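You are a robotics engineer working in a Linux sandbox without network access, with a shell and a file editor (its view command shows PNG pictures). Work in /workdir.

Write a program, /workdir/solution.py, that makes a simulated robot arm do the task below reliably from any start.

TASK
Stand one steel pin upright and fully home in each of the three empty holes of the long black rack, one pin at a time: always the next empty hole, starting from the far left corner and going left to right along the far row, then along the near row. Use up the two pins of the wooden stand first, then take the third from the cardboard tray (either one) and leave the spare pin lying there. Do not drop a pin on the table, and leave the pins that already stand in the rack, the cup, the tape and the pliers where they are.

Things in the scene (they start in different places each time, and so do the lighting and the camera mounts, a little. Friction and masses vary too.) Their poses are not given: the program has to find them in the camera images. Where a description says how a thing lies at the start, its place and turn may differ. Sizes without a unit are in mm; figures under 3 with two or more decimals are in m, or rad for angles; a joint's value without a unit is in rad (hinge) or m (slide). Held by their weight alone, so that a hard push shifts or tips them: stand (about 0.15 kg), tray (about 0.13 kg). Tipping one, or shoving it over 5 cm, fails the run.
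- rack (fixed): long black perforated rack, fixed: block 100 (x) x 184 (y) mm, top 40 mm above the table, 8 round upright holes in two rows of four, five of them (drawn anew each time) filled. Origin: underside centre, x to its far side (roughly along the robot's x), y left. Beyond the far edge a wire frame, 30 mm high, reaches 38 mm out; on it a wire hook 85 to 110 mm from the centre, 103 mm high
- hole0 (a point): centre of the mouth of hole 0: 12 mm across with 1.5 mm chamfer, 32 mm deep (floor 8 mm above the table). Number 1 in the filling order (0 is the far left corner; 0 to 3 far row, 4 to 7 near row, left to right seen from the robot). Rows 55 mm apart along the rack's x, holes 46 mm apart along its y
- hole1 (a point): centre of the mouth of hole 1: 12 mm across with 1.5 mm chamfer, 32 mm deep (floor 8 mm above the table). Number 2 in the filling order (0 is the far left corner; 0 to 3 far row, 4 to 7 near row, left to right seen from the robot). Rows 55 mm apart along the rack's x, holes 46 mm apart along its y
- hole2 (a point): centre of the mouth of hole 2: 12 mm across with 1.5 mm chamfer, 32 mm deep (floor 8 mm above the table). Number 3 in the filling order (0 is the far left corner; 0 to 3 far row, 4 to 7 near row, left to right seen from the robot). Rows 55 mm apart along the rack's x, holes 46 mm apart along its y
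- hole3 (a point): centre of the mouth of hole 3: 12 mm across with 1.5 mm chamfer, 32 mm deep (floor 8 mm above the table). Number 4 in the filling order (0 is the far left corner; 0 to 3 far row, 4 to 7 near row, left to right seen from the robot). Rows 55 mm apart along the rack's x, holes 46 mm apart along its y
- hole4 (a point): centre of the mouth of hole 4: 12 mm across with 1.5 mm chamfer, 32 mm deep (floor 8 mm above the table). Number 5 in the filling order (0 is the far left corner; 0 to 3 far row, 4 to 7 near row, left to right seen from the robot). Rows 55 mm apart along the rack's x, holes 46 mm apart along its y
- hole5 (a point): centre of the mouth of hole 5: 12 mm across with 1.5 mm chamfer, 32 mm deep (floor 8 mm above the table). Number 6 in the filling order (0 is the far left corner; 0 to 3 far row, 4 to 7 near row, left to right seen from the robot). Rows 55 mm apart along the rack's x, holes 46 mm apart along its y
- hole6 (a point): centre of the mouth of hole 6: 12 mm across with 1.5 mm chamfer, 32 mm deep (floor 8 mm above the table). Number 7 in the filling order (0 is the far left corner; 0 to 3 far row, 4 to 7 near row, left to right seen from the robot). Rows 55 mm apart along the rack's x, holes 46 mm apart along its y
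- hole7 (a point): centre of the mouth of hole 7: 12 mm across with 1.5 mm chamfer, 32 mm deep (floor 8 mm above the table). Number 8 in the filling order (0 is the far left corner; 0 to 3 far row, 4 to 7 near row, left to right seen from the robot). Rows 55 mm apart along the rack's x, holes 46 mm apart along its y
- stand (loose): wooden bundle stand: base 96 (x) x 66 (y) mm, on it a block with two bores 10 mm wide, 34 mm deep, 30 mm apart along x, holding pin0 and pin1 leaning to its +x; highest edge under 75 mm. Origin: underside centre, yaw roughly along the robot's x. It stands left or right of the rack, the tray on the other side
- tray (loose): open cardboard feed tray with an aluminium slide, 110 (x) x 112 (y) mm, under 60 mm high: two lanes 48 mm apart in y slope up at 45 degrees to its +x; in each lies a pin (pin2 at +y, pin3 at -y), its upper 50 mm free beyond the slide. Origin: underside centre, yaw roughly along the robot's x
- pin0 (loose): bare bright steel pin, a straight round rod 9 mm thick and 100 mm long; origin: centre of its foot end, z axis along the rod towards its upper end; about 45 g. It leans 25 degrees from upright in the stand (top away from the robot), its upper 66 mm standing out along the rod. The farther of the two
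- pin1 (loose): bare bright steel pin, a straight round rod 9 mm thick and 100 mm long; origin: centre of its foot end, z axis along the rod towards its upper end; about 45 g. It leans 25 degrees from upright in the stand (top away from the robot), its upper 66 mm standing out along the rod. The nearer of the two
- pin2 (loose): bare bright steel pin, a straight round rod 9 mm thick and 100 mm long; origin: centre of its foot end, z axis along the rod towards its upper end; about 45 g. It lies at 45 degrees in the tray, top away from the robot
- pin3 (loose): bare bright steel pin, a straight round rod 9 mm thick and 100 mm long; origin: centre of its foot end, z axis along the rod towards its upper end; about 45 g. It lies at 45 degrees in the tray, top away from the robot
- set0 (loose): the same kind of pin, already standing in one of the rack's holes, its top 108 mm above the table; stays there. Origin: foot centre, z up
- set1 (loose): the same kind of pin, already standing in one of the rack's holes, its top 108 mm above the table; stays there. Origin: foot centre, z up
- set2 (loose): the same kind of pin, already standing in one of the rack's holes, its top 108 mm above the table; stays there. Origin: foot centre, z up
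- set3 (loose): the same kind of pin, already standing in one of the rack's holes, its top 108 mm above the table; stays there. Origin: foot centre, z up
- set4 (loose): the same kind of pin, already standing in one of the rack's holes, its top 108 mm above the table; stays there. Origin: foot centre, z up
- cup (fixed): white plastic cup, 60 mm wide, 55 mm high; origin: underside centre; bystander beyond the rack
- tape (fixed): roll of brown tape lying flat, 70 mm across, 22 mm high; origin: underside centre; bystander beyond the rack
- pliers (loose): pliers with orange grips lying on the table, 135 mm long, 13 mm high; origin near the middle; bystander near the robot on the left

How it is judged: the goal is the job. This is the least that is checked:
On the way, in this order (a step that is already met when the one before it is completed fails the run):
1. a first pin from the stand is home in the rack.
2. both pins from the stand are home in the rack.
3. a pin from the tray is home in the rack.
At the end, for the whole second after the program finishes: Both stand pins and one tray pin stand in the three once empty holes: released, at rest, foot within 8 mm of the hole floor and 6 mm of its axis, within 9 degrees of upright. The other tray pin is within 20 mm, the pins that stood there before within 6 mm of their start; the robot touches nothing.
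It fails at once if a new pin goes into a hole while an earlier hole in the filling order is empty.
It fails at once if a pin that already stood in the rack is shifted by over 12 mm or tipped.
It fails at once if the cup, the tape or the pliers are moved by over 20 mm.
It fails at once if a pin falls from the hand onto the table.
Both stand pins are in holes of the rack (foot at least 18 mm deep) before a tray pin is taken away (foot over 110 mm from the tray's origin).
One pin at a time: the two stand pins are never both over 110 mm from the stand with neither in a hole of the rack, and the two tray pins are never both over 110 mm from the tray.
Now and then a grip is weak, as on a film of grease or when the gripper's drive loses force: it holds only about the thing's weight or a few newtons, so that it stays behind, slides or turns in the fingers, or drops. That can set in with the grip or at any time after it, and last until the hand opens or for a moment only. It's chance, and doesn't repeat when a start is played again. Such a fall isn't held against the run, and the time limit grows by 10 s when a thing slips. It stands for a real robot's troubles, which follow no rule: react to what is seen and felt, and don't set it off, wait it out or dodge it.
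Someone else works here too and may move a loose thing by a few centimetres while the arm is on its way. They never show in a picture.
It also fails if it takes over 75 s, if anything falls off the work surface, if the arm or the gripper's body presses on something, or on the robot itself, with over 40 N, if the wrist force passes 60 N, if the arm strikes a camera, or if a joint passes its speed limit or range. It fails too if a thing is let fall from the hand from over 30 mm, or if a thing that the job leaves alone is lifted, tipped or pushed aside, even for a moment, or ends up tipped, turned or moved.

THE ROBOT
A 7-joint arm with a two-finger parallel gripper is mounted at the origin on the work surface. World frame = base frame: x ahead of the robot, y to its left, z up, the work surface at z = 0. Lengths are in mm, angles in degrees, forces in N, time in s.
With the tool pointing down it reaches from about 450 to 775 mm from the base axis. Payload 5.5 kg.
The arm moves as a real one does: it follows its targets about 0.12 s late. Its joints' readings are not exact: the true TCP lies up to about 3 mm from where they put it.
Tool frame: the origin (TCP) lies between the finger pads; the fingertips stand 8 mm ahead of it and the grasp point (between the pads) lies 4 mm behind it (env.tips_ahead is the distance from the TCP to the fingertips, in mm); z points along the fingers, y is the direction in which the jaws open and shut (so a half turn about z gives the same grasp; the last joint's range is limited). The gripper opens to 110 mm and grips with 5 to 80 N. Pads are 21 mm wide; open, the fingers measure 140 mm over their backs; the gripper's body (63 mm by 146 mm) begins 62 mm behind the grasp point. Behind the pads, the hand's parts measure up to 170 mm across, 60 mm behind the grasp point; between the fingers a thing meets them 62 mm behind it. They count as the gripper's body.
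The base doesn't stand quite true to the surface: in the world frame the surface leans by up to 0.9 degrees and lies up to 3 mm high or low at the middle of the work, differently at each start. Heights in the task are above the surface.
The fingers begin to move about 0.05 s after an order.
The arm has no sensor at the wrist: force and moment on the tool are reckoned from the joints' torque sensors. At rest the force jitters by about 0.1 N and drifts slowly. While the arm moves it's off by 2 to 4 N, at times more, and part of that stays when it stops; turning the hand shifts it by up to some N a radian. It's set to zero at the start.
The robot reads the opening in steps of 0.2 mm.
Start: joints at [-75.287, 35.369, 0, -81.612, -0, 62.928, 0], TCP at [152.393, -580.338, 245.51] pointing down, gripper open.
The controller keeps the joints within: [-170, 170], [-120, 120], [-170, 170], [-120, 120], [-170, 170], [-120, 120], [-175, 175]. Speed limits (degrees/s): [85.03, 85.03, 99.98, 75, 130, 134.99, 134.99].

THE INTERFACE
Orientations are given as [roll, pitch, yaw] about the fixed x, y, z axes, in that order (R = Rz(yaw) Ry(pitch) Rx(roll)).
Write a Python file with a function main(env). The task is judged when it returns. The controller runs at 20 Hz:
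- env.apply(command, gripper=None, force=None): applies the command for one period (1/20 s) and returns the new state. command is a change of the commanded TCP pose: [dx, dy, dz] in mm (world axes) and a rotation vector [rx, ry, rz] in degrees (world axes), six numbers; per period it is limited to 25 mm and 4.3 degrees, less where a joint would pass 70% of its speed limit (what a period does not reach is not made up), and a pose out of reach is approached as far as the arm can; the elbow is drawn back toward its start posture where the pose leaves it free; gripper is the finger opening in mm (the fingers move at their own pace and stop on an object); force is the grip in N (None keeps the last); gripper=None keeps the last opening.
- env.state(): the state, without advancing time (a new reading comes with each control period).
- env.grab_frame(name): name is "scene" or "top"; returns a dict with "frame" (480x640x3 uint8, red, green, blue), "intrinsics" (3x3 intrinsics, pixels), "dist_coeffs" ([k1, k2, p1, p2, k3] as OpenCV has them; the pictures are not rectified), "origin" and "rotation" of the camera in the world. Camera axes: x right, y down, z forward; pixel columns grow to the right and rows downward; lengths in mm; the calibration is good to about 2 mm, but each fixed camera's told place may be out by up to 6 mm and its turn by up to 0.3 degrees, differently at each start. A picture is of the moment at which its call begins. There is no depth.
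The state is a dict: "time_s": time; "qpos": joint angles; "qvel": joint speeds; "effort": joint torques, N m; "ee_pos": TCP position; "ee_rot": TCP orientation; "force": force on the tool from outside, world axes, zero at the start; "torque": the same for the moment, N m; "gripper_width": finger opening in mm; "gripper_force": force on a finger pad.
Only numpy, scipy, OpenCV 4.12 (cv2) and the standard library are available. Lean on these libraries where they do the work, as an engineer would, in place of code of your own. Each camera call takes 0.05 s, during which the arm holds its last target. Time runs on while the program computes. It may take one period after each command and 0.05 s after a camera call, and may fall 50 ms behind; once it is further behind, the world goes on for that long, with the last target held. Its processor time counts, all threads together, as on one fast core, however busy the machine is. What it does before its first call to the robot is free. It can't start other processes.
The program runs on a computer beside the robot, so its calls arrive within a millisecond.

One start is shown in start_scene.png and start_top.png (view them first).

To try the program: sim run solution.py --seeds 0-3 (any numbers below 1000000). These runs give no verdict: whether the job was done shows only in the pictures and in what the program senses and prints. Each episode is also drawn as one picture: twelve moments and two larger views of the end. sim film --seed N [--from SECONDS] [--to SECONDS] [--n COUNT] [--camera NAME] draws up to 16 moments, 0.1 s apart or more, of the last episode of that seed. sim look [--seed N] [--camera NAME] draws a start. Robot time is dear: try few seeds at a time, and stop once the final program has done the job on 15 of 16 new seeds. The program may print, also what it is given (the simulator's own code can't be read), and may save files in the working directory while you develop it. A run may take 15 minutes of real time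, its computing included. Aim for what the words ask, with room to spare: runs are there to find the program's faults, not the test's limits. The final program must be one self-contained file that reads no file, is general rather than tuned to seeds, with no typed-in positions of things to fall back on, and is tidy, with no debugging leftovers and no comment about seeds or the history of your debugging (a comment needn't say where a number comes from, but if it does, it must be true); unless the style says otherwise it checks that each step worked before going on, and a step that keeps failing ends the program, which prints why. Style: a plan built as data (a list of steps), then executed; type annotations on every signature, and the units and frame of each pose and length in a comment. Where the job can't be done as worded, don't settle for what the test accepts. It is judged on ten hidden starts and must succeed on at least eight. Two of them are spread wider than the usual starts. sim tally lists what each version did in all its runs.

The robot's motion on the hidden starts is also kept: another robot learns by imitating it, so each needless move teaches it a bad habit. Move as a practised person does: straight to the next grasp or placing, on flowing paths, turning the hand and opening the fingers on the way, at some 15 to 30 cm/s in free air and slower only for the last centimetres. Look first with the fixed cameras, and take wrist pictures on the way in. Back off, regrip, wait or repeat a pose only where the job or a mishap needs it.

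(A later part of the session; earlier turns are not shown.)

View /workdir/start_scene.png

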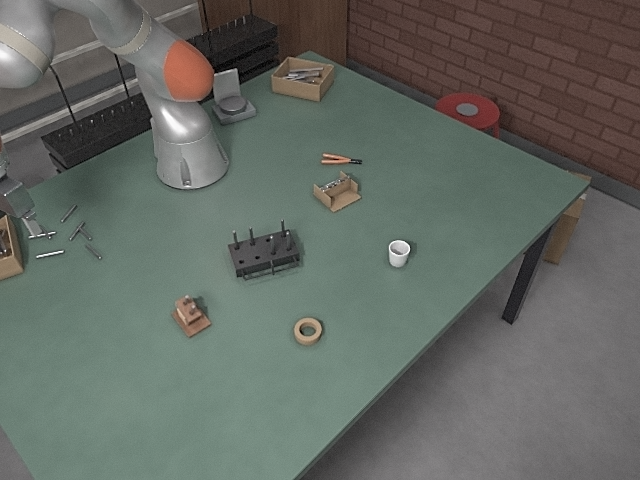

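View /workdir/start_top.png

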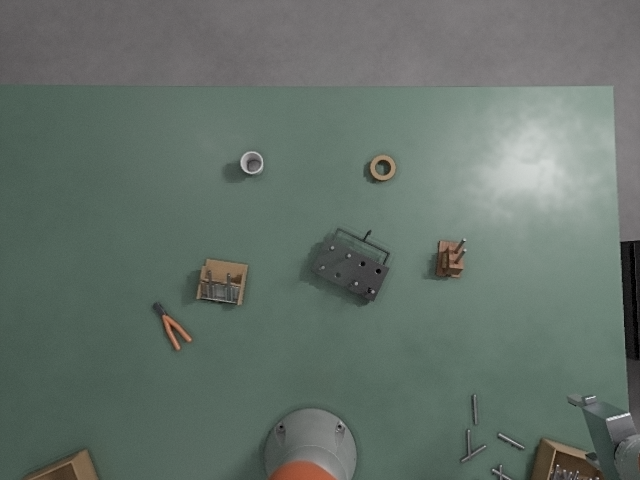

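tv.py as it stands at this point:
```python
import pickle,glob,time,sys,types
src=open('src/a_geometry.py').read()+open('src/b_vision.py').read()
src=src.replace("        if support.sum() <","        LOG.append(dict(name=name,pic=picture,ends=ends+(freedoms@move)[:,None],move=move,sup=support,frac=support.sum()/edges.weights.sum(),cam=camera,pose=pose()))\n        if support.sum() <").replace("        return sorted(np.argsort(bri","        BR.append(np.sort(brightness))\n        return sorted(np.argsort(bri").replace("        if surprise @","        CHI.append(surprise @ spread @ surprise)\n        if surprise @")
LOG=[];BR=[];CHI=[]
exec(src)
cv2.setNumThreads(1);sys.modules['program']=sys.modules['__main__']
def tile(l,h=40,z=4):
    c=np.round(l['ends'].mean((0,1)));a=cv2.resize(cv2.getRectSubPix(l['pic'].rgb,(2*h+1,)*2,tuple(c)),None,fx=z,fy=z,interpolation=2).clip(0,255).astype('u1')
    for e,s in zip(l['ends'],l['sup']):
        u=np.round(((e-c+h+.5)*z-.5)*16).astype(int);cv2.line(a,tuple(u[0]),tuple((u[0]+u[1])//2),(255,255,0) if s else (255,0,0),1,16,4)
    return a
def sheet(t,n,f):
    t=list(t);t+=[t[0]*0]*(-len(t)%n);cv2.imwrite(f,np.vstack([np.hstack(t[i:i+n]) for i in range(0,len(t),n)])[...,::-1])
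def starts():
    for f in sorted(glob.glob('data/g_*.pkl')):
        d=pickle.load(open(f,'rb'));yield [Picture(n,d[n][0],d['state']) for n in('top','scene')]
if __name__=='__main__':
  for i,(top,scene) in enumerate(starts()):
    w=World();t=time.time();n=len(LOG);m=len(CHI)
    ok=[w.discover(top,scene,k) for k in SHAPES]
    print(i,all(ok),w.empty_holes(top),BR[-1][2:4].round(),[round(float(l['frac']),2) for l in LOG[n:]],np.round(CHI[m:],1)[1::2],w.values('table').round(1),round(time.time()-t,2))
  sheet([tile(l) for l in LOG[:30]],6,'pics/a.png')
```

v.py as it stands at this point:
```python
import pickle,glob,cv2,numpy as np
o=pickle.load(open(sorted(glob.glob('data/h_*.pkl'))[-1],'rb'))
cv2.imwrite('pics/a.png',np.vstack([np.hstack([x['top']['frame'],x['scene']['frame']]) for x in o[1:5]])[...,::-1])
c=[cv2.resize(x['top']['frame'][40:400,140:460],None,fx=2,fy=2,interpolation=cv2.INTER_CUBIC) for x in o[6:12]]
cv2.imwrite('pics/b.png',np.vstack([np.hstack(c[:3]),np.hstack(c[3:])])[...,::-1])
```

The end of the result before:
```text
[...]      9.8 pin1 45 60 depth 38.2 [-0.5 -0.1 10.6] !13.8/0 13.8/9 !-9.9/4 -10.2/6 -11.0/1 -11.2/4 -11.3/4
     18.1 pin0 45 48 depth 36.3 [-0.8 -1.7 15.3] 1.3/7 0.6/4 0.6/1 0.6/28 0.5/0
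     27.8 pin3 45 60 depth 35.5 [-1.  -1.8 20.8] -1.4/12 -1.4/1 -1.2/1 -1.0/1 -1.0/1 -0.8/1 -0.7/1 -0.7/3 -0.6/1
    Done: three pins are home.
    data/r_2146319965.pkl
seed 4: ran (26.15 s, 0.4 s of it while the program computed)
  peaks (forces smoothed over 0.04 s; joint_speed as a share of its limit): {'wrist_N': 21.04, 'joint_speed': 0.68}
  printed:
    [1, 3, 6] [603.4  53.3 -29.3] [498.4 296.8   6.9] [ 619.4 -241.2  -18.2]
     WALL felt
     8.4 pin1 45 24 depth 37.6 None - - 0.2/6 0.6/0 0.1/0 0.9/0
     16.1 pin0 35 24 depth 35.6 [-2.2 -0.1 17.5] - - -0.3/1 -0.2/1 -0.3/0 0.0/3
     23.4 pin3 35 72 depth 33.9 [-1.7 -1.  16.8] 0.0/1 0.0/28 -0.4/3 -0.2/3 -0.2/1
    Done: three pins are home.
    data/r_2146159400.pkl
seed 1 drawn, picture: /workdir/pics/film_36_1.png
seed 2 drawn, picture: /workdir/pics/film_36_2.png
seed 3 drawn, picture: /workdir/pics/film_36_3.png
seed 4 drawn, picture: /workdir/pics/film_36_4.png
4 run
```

```bash
cd /workdir; export OMP_NUM_THREADS=1; ls -la data/r_*; rm data/r_2147023672.pkl; sim film --seed 1 --from 3 --to 7 --n 12
cat > t5.py <<'E'
exec(open('tv.py').read().split("if __name__")[0])
np.set_printoptions(suppress=True,linewidth=200,precision=1)
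T=[]
for f in sys.argv[1:]:
    L=pickle.load(open(f,'rb'));w=World();k=0
    print(f,[(round(l[3]['time_s'],1),round(l[3]['gripper_width'],1),round(l[3]['gripper_force'])) for l,m in itertools.pairwise([l for l in L if l[0]=='a'][::-1]) if l[3]['gripper_width']<10 and l[3]['gripper_width']!=m[3]['gripper_width']][::-1])
    for l in L:
        if l[0]=='f': p=Picture(*l[1:])
        if l[0]=='n' and l[1]['kind']=='rel': T+=[T[0]*0]*(-len(T)%8);k=0
        if l[0]=='n' and l[1]['kind']=='held' and k<8:
            k+=1;n=l[1];w.mean=n['mean'];cam=w.camera(p);pin=w.hand(p.state)@n['pivot']@frame(lean=w.values('swing')[0])@frame(z=-n['length']);c=np.round(cam.project(pin.apply(40*Z)))
            a=cv2.resize(cv2.getRectSubPix(p.rgb*1.3,(45,43),tuple(c)),None,fx=5,fy=5,interpolation=2).clip(0,255).astype('u1')
            for z in(0,40,80): cv2.circle(a,tuple(((cam.project(pin.apply(z*Z))-c+[22.5,21.5])*5).astype(int)),1,(255,0,0),-1)
            cv2.putText(a,'%.1f %s'%(p.state['time_s'],n['r']),(2,12),0,.45,(255,255,0));T.append(a)
sheet(T,8,'pics/a.png')
E
python3 t5.py data/r_*; ls -t pics | head -3
```

View /workdir/pics/a.png

```text
-rw-r--r-- 1 agent agent 56543053 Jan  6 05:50 data/r_2146159400.pkl
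-rw-r--r-- 1 agent agent 64896331 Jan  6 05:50 data/r_2146319965.pkl
-rw-r--r-- 1 agent agent 52862262 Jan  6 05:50 data/r_2146350085.pkl
-rw-r--r-- 1 agent agent 67108864 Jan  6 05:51 data/r_2147023672.pkl
picture: /workdir/pics/part_0_1.png
data/r_2146159400.pkl [(3.9, 8.2, 30), (11.7, 8.5, 30), (18.9, 8.5, 30)]
data/r_2146319965.pkl [(4.1, 8.2, 30), (4.3, 8.7, 13), (9.7, 8.2, 30), (12.7, 8.2, 30), (22.2, 8.2, 30)]
data/r_2146350085.pkl [(3.6, 8.2, 30), (12.3, 8.2, 30), (19.4, 8.2, 30), (19.6, 8.7, 9), (19.6, 9.0, 3), (19.7, 8.2, 30)]
a.png
part_0_1.png
film_36_4.png
```

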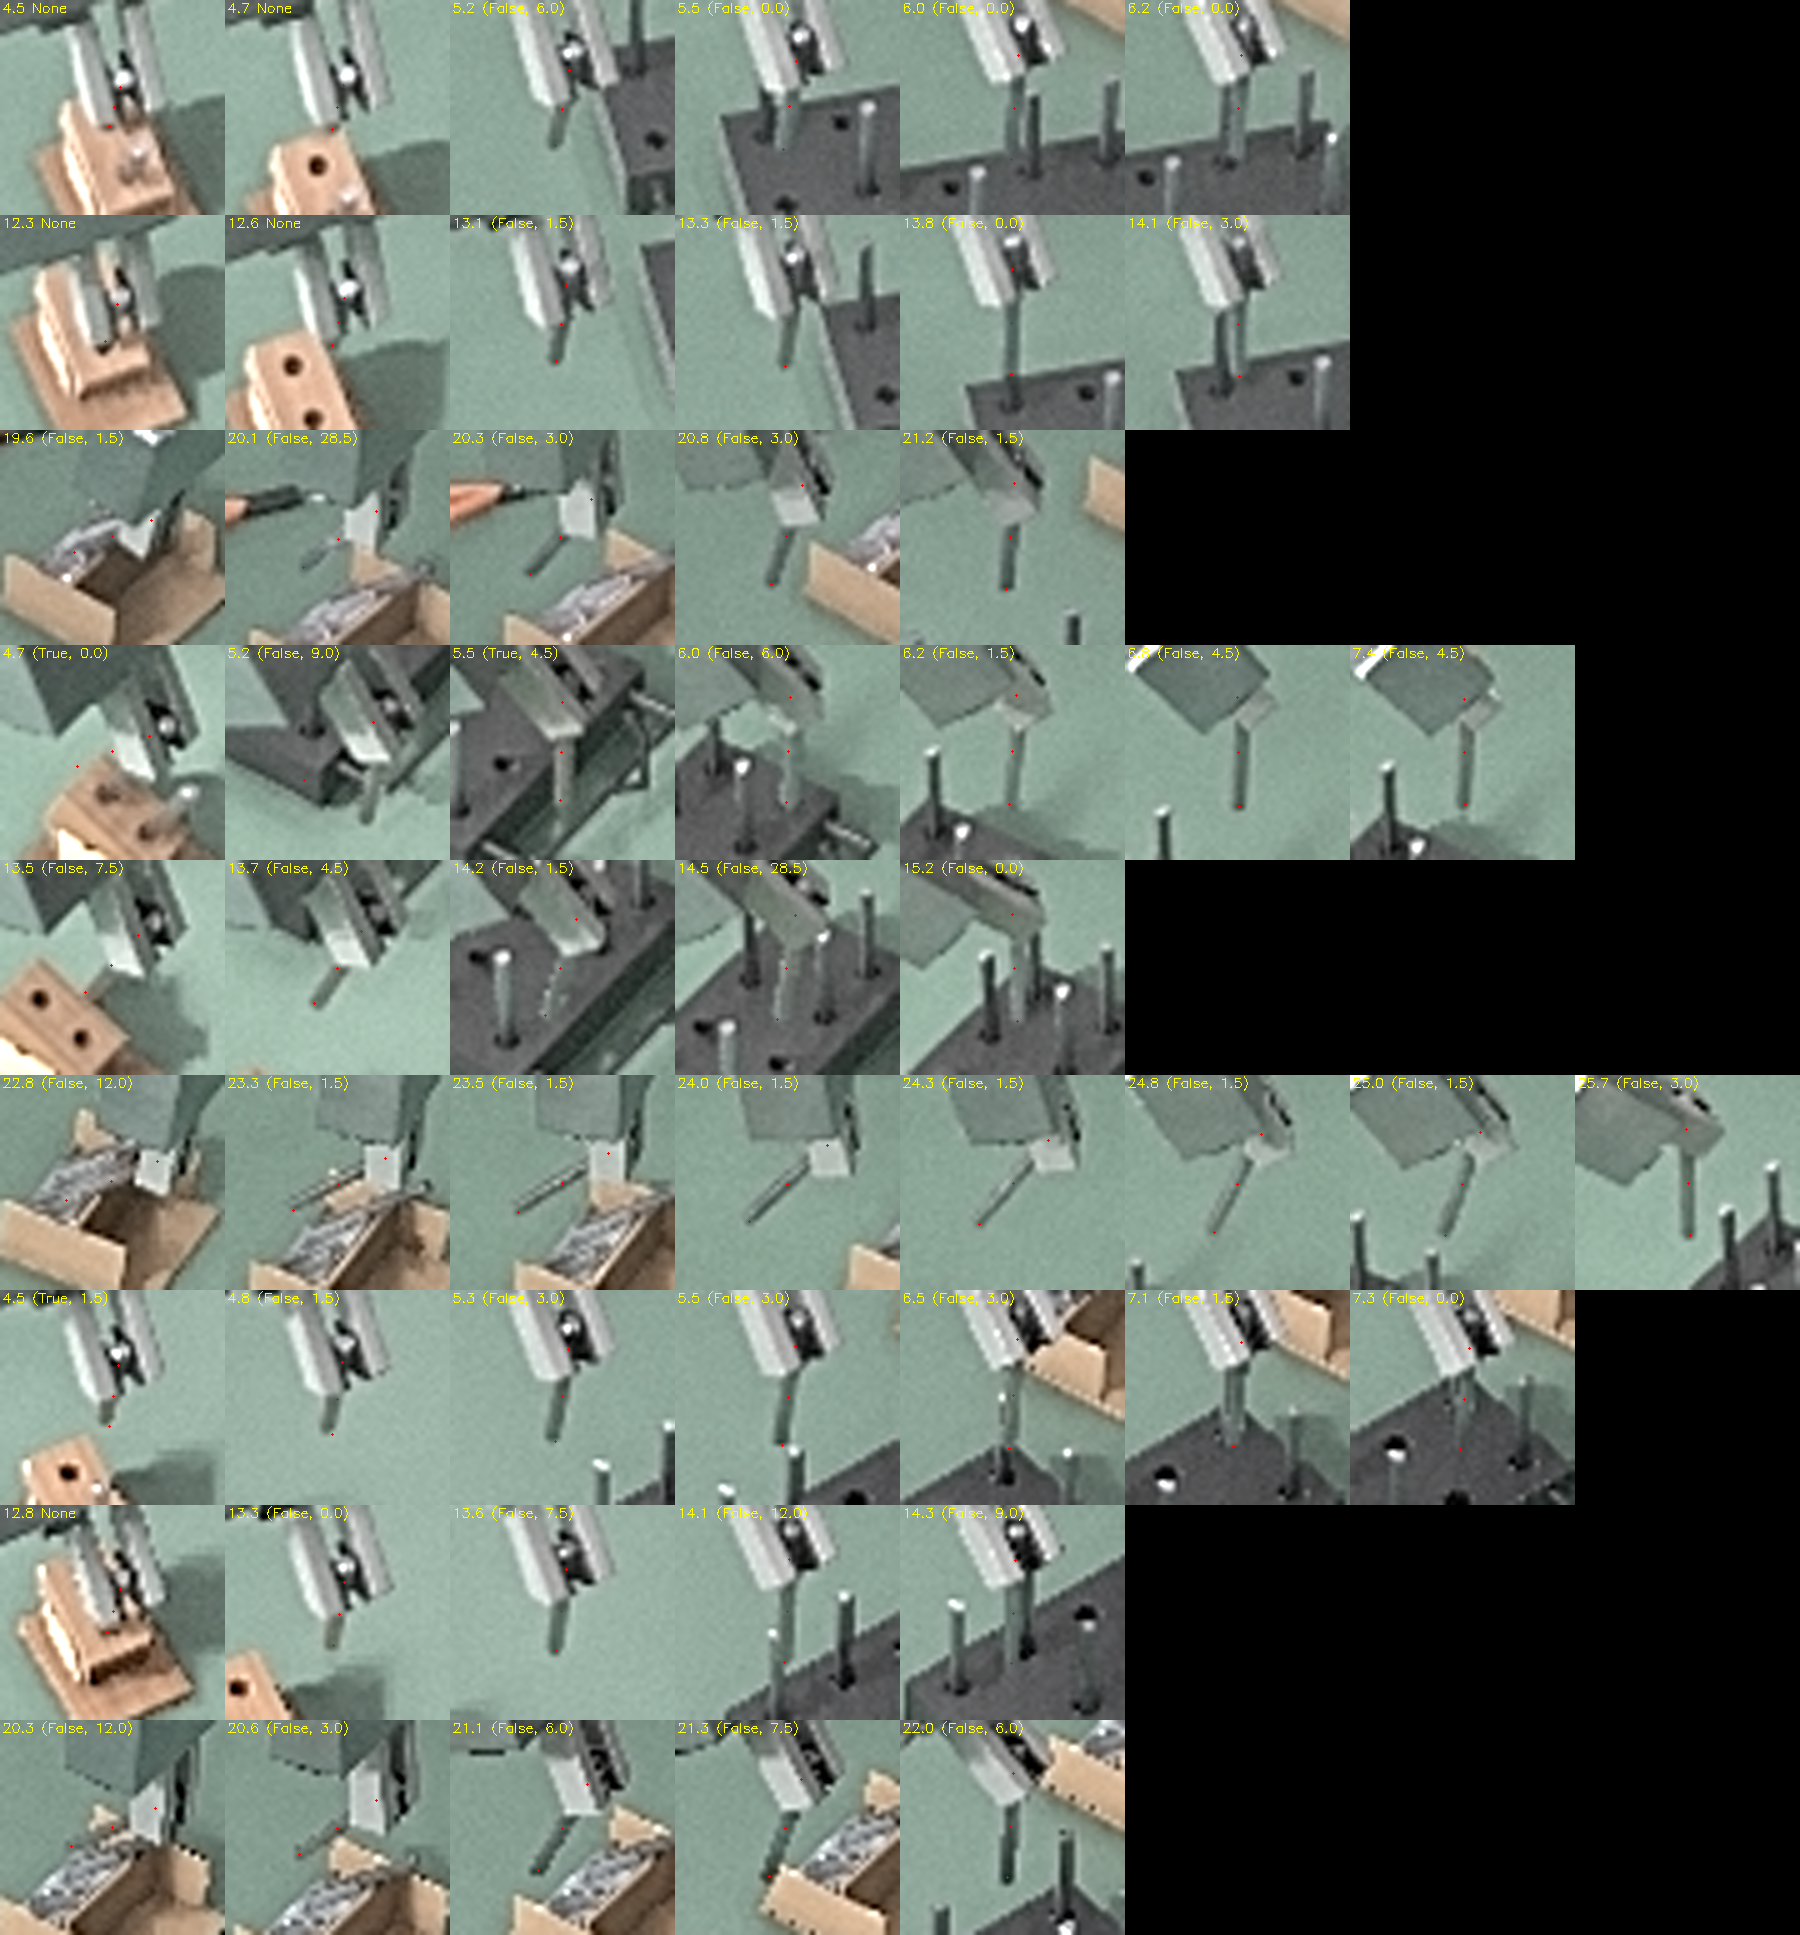

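View /workdir/pics/part_0_1.png

```bash
cd /workdir; export OMP_NUM_THREADS=1; cat > t6.py <<'E'
exec(open('tv.py').read().split("if __name__")[0])
np.set_printoptions(suppress=True,linewidth=200,precision=1)
for f in sys.argv[1:]:
    L=pickle.load(open(f,'rb'));A=[l for l in L if l[0]=='a'];print(f)
    for i in range(1,len(A)):
        if A[i-1][2]==0 and A[i][2]!=0: print('floor',np.array([[l[3]['ee_pos'][2],l[3]['force'][2]] for l in A[i-10:i+2]]).T)
        if A[i-1][2]!=0 and A[i][2]==0: print('grasp',np.array([[l[3]['ee_pos'][2],l[3]['force'][2],l[3]['gripper_width'],l[3]['gripper_force']] for l in A[i-2:i+22]]).T)
    for l in L:
        if l[0]=='n' and l[1]['kind']=='rel': print(l[1]['mean'][:20])
E
python3 t6.py data/r_21461* data/r_214631*
```

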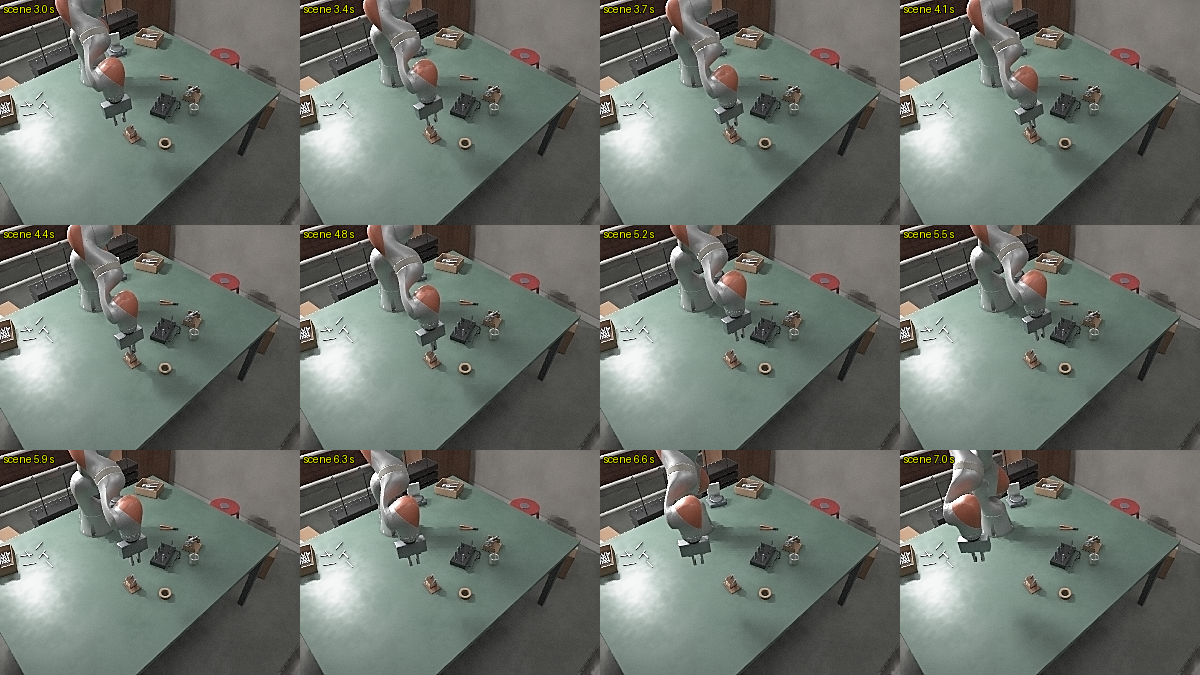

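```text
data/r_2146159400.pkl
grasp [[106.8 106.1 105.9 105.8 105.7 105.7 105.7 105.7 105.8 106.1 107.  108.9 111.9 115.7 120.1 124.9 129.8 140.6 147.3 157.  167.6 188.4 196.4 204.8]
 [  0.1   0.2   0.5   0.9   0.8   1.    1.1   0.9   0.2  -0.2  -0.4  -1.4  -1.2  -1.9  -0.7  -1.   -2.   -3.4  -4.   -1.1  -1.5  -0.2  -0.4   0.3]
 [ 36.1  36.1  36.1  26.9  11.4   8.2   8.2   8.2   8.2   8.2   8.2   8.2   8.2   8.2   8.2   8.2   8.2   8.2   8.2   8.2   8.2   8.2   8.2   8.2]
 [  0.    0.    0.    0.    0.   30.   30.   30.   30.   30.   30.   30.   30.   30.   30.   30.   30.   30.   30.   30.   30.   30.   30.   30. ]]
floor [[94.9 94.  93.1 92.2 91.3 90.4 90.1 90.3 90.4 90.6 90.7 90.8]
 [-0.3 -0.5 -0.6 -0.5 -0.4  6.1 17.5 10.3  4.5  0.6 -1.1  0.2]]
grasp [[ 90.   89.3  89.   88.9  88.8  88.8  88.8  88.8  88.8  89.2  90.1  92.   94.9  98.8 103.2 107.9 112.8 118.1 124.4 140.5 149.7 161.8 173.5 192.7]
 [  0.4   1.    1.3   1.3   1.3   1.4   1.3   1.5   0.8   0.3  -0.3  -1.4  -2.1  -1.3  -1.2  -1.   -1.7  -2.1  -3.3  -2.9  -4.7   0.6  -0.5   0.9]
 [ 36.1  36.1  36.1  26.9  11.4   8.5   8.5   8.5   8.5   8.5   8.5   8.5   8.5   8.5   8.5   8.5   8.5   8.5   8.5   8.5   8.5   8.5   8.5   8.5]
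 [  0.    0.    0.    0.    0.   30.   30.   30.   30.   30.   30.   30.   30.   30.   30.   30.   30.   30.   30.   30.   30.   30.   30.   30. ]]
floor [[92.5 91.6 90.7 89.8 88.9 88.  87.1 86.2 85.6 85.3 85.6 85.8]
 [ 1.4  1.1  1.3  1.9  2.   1.7  0.9  0.2 18.2 25.7 12.7  0.1]]
grasp [[ 72.   71.2  70.9  70.8  70.8  70.8  70.8  70.7  70.8  71.1  71.8  73.3  75.6  78.6  82.1  85.8  89.7  94.1  99.6 114.8 124.4 137.1 149.9 172.6]
 [ -0.8  -0.2  -0.2   0.2   0.2   0.6   0.8   0.7  -0.   -0.7  -1.   -2.   -1.7  -2.1  -0.4  -0.3  -1.3  -1.9  -4.6  -5.   -3.7  -0.1  -2.6  -0.4]
 [ 36.1  36.1  36.1  26.9  11.4   8.5   8.5   8.5   8.5   8.5   8.5   8.5   8.5   8.5   8.5   8.5   8.5   8.5   8.5   8.5   8.5   8.5   8.5   8.5]
 [  0.    0.    0.    0.    0.   30.   30.   30.   30.   30.   30.   30.   30.   30.   30.   30.   30.   30.   30.   30.   30.   30.   30.   30. ]]
floor [[94.9 93.4 92.2 91.2 90.2 89.3 88.4 87.5 86.7 86.3 86.6 86.9]
 [ 0.  -0.5  0.2  1.6  1.5  1.6  1.6  2.2 18.1 28.1 11.7  2.2]]
[ 2.8 -0.   5.4  0.  -0.1  0.2 -0.2  4.  -4.9 -1.6  0.  -0.1 -0.3 -0.2  3.   0.1  0.2 -0.6  0.4 -1.8]
[ 3.   0.3  5.   0.  -0.1  0.2 -0.2  4.3 -4.9 -2.8  0.  -0.  -0.2 -0.2  3.4  0.1  0.2 -0.2  0.9 -0.7]
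[ 3.4  0.4  5.   0.  -0.1  0.2 -0.2  4.3 -4.1 -2.5  0.  -0.1 -0.2 -0.1  3.2  0.1  0.1  0.1  1.4  0. ]
data/r_2146319965.pkl
grasp [[106.8 105.5 105.  104.7 104.7 104.6 104.6 104.6 104.7 105.  106.  107.9 110.8 114.7 119.2 123.9 128.9 134.2 147.1 155.  165.7 176.6 195.  201.6]
 [ -2.3  -2.4  -1.6  -1.4  -1.5  -0.9  -0.9  -0.9  -2.   -2.8  -2.4  -2.9  -2.5  -2.1  -3.   -2.4  -3.6  -4.   -4.3  -6.3  -2.9  -2.9  -1.7  -2.3]
 [ 36.1  36.1  36.1  26.9  11.4   8.2   8.2   8.2   8.7   8.7   8.7   8.7   8.7   8.7   8.7   8.7   8.7   8.7   8.7   8.7   8.7   8.7   8.7   8.7]
 [  0.    0.    0.    0.    0.   30.   30.   30.   13.1  11.3  11.1  11.1  11.1  11.1  11.1  11.1  11.1  11.1  11.1  11.1  11.1  11.1  11.1  11.1]]
floor [[91.2 90.3 89.4 88.6 87.7 86.8 85.9 85.  84.1 83.6 83.9 84.3]
 [-1.7 -2.4 -2.  -0.5 -0.  -0.3 -0.2 -0.5  9.5 24.8  7.1 -1.3]]
grasp [[ 93.3  92.7  92.4  92.3  92.3  92.2  92.2  92.2  92.3  92.6  93.6  95.5  98.4 102.3 106.8 111.6 116.5 127.4 134.1 144.  155.2 177.1 185.7 194.5]
 [ -1.4  -0.9  -1.3  -1.2  -1.   -1.1  -1.   -1.   -1.8  -2.8  -4.1  -5.   -3.7  -3.8  -2.3  -3.   -3.5  -5.9  -6.9  -2.6  -3.8  -3.6  -2.1  -1. ]
 [ 36.1  36.1  36.1  26.9  11.4   8.2   8.2   8.2   8.2   8.2   8.2   8.2   8.2   8.2   8.2   8.2   8.2   8.2   8.2   8.2   8.2   8.2   8.2   8.2]
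 [  0.    0.    0.    0.    0.   30.   30.   30.   30.   30.   30.   30.   30.   30.   30.   30.   30.   30.   30.   30.   30.   30.   30.   30. ]]
floor [[94.2 93.2 92.2 91.3 90.4 89.5 88.6 87.7 86.9 86.5 86.8 87.1]
 [-1.5 -1.3 -1.8 -1.7 -1.6 -0.8 -0.9 -1.2 13.8 25.6  8.7 -0.8]]
grasp [[ 73.1  72.8  72.7  72.6  72.6  72.5  72.5  72.5  72.5  72.8  73.5  75.1  77.4  80.4  84.   87.7  91.7  96.1 107.7 115.2 125.9 136.6 154.5 160.5]
 [ -0.4  -0.1  -0.1  -0.3  -0.5  -0.2  -0.1  -0.2  -0.6  -0.8  -1.7  -2.5  -2.1  -2.1  -2.5  -2.2  -2.3  -5.   -5.   -5.4  -2.4  -2.7  -1.1  -3. ]
 [ 36.1  36.1  36.1  26.9  11.4   8.2   8.2   8.2   8.2   8.2   8.2   8.2   8.2   8.2   8.2   8.2   8.2   8.2   8.2   8.2   8.2   8.2   8.2   8.2]
 [  0.    0.    0.    0.    0.   30.   30.   30.   30.   30.   30.   30.   30.   30.   30.   30.   30.   30.   30.   30.   30.   30.   30.   30. ]]
floor [[93.3 92.2 91.3 90.3 89.4 88.5 87.6 86.7 86.1 85.7 86.  86.3]
 [-2.2 -2.7 -2.7 -2.8 -2.9 -3.  -2.6 -2.7 19.2 29.  11.6 -1.8]]
[-0.9  1.8 -0.7  0.1 -0.1 -0.   0.1  1.4 -3.3  2.   0.1  0.1 -0.2 -0.2  0.   0.2 -0.6 -0.4  0.7  0.1]
[-1.3  2.3 -0.7  0.  -0.1 -0.   0.1 -1.5 -2.4  4.8  0.  -0.1 -0.2 -0.2 -0.6  0.1 -0.7  0.3  0.8 -0.9]
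[-1.1  2.3  0.6  0.1 -0.1 -0.   0.  -1.7 -2.8  5.9  0.1 -0.1 -0.2 -0.3 -0.8  0.1 -0.8  0.3  1.8 -0.4]
```

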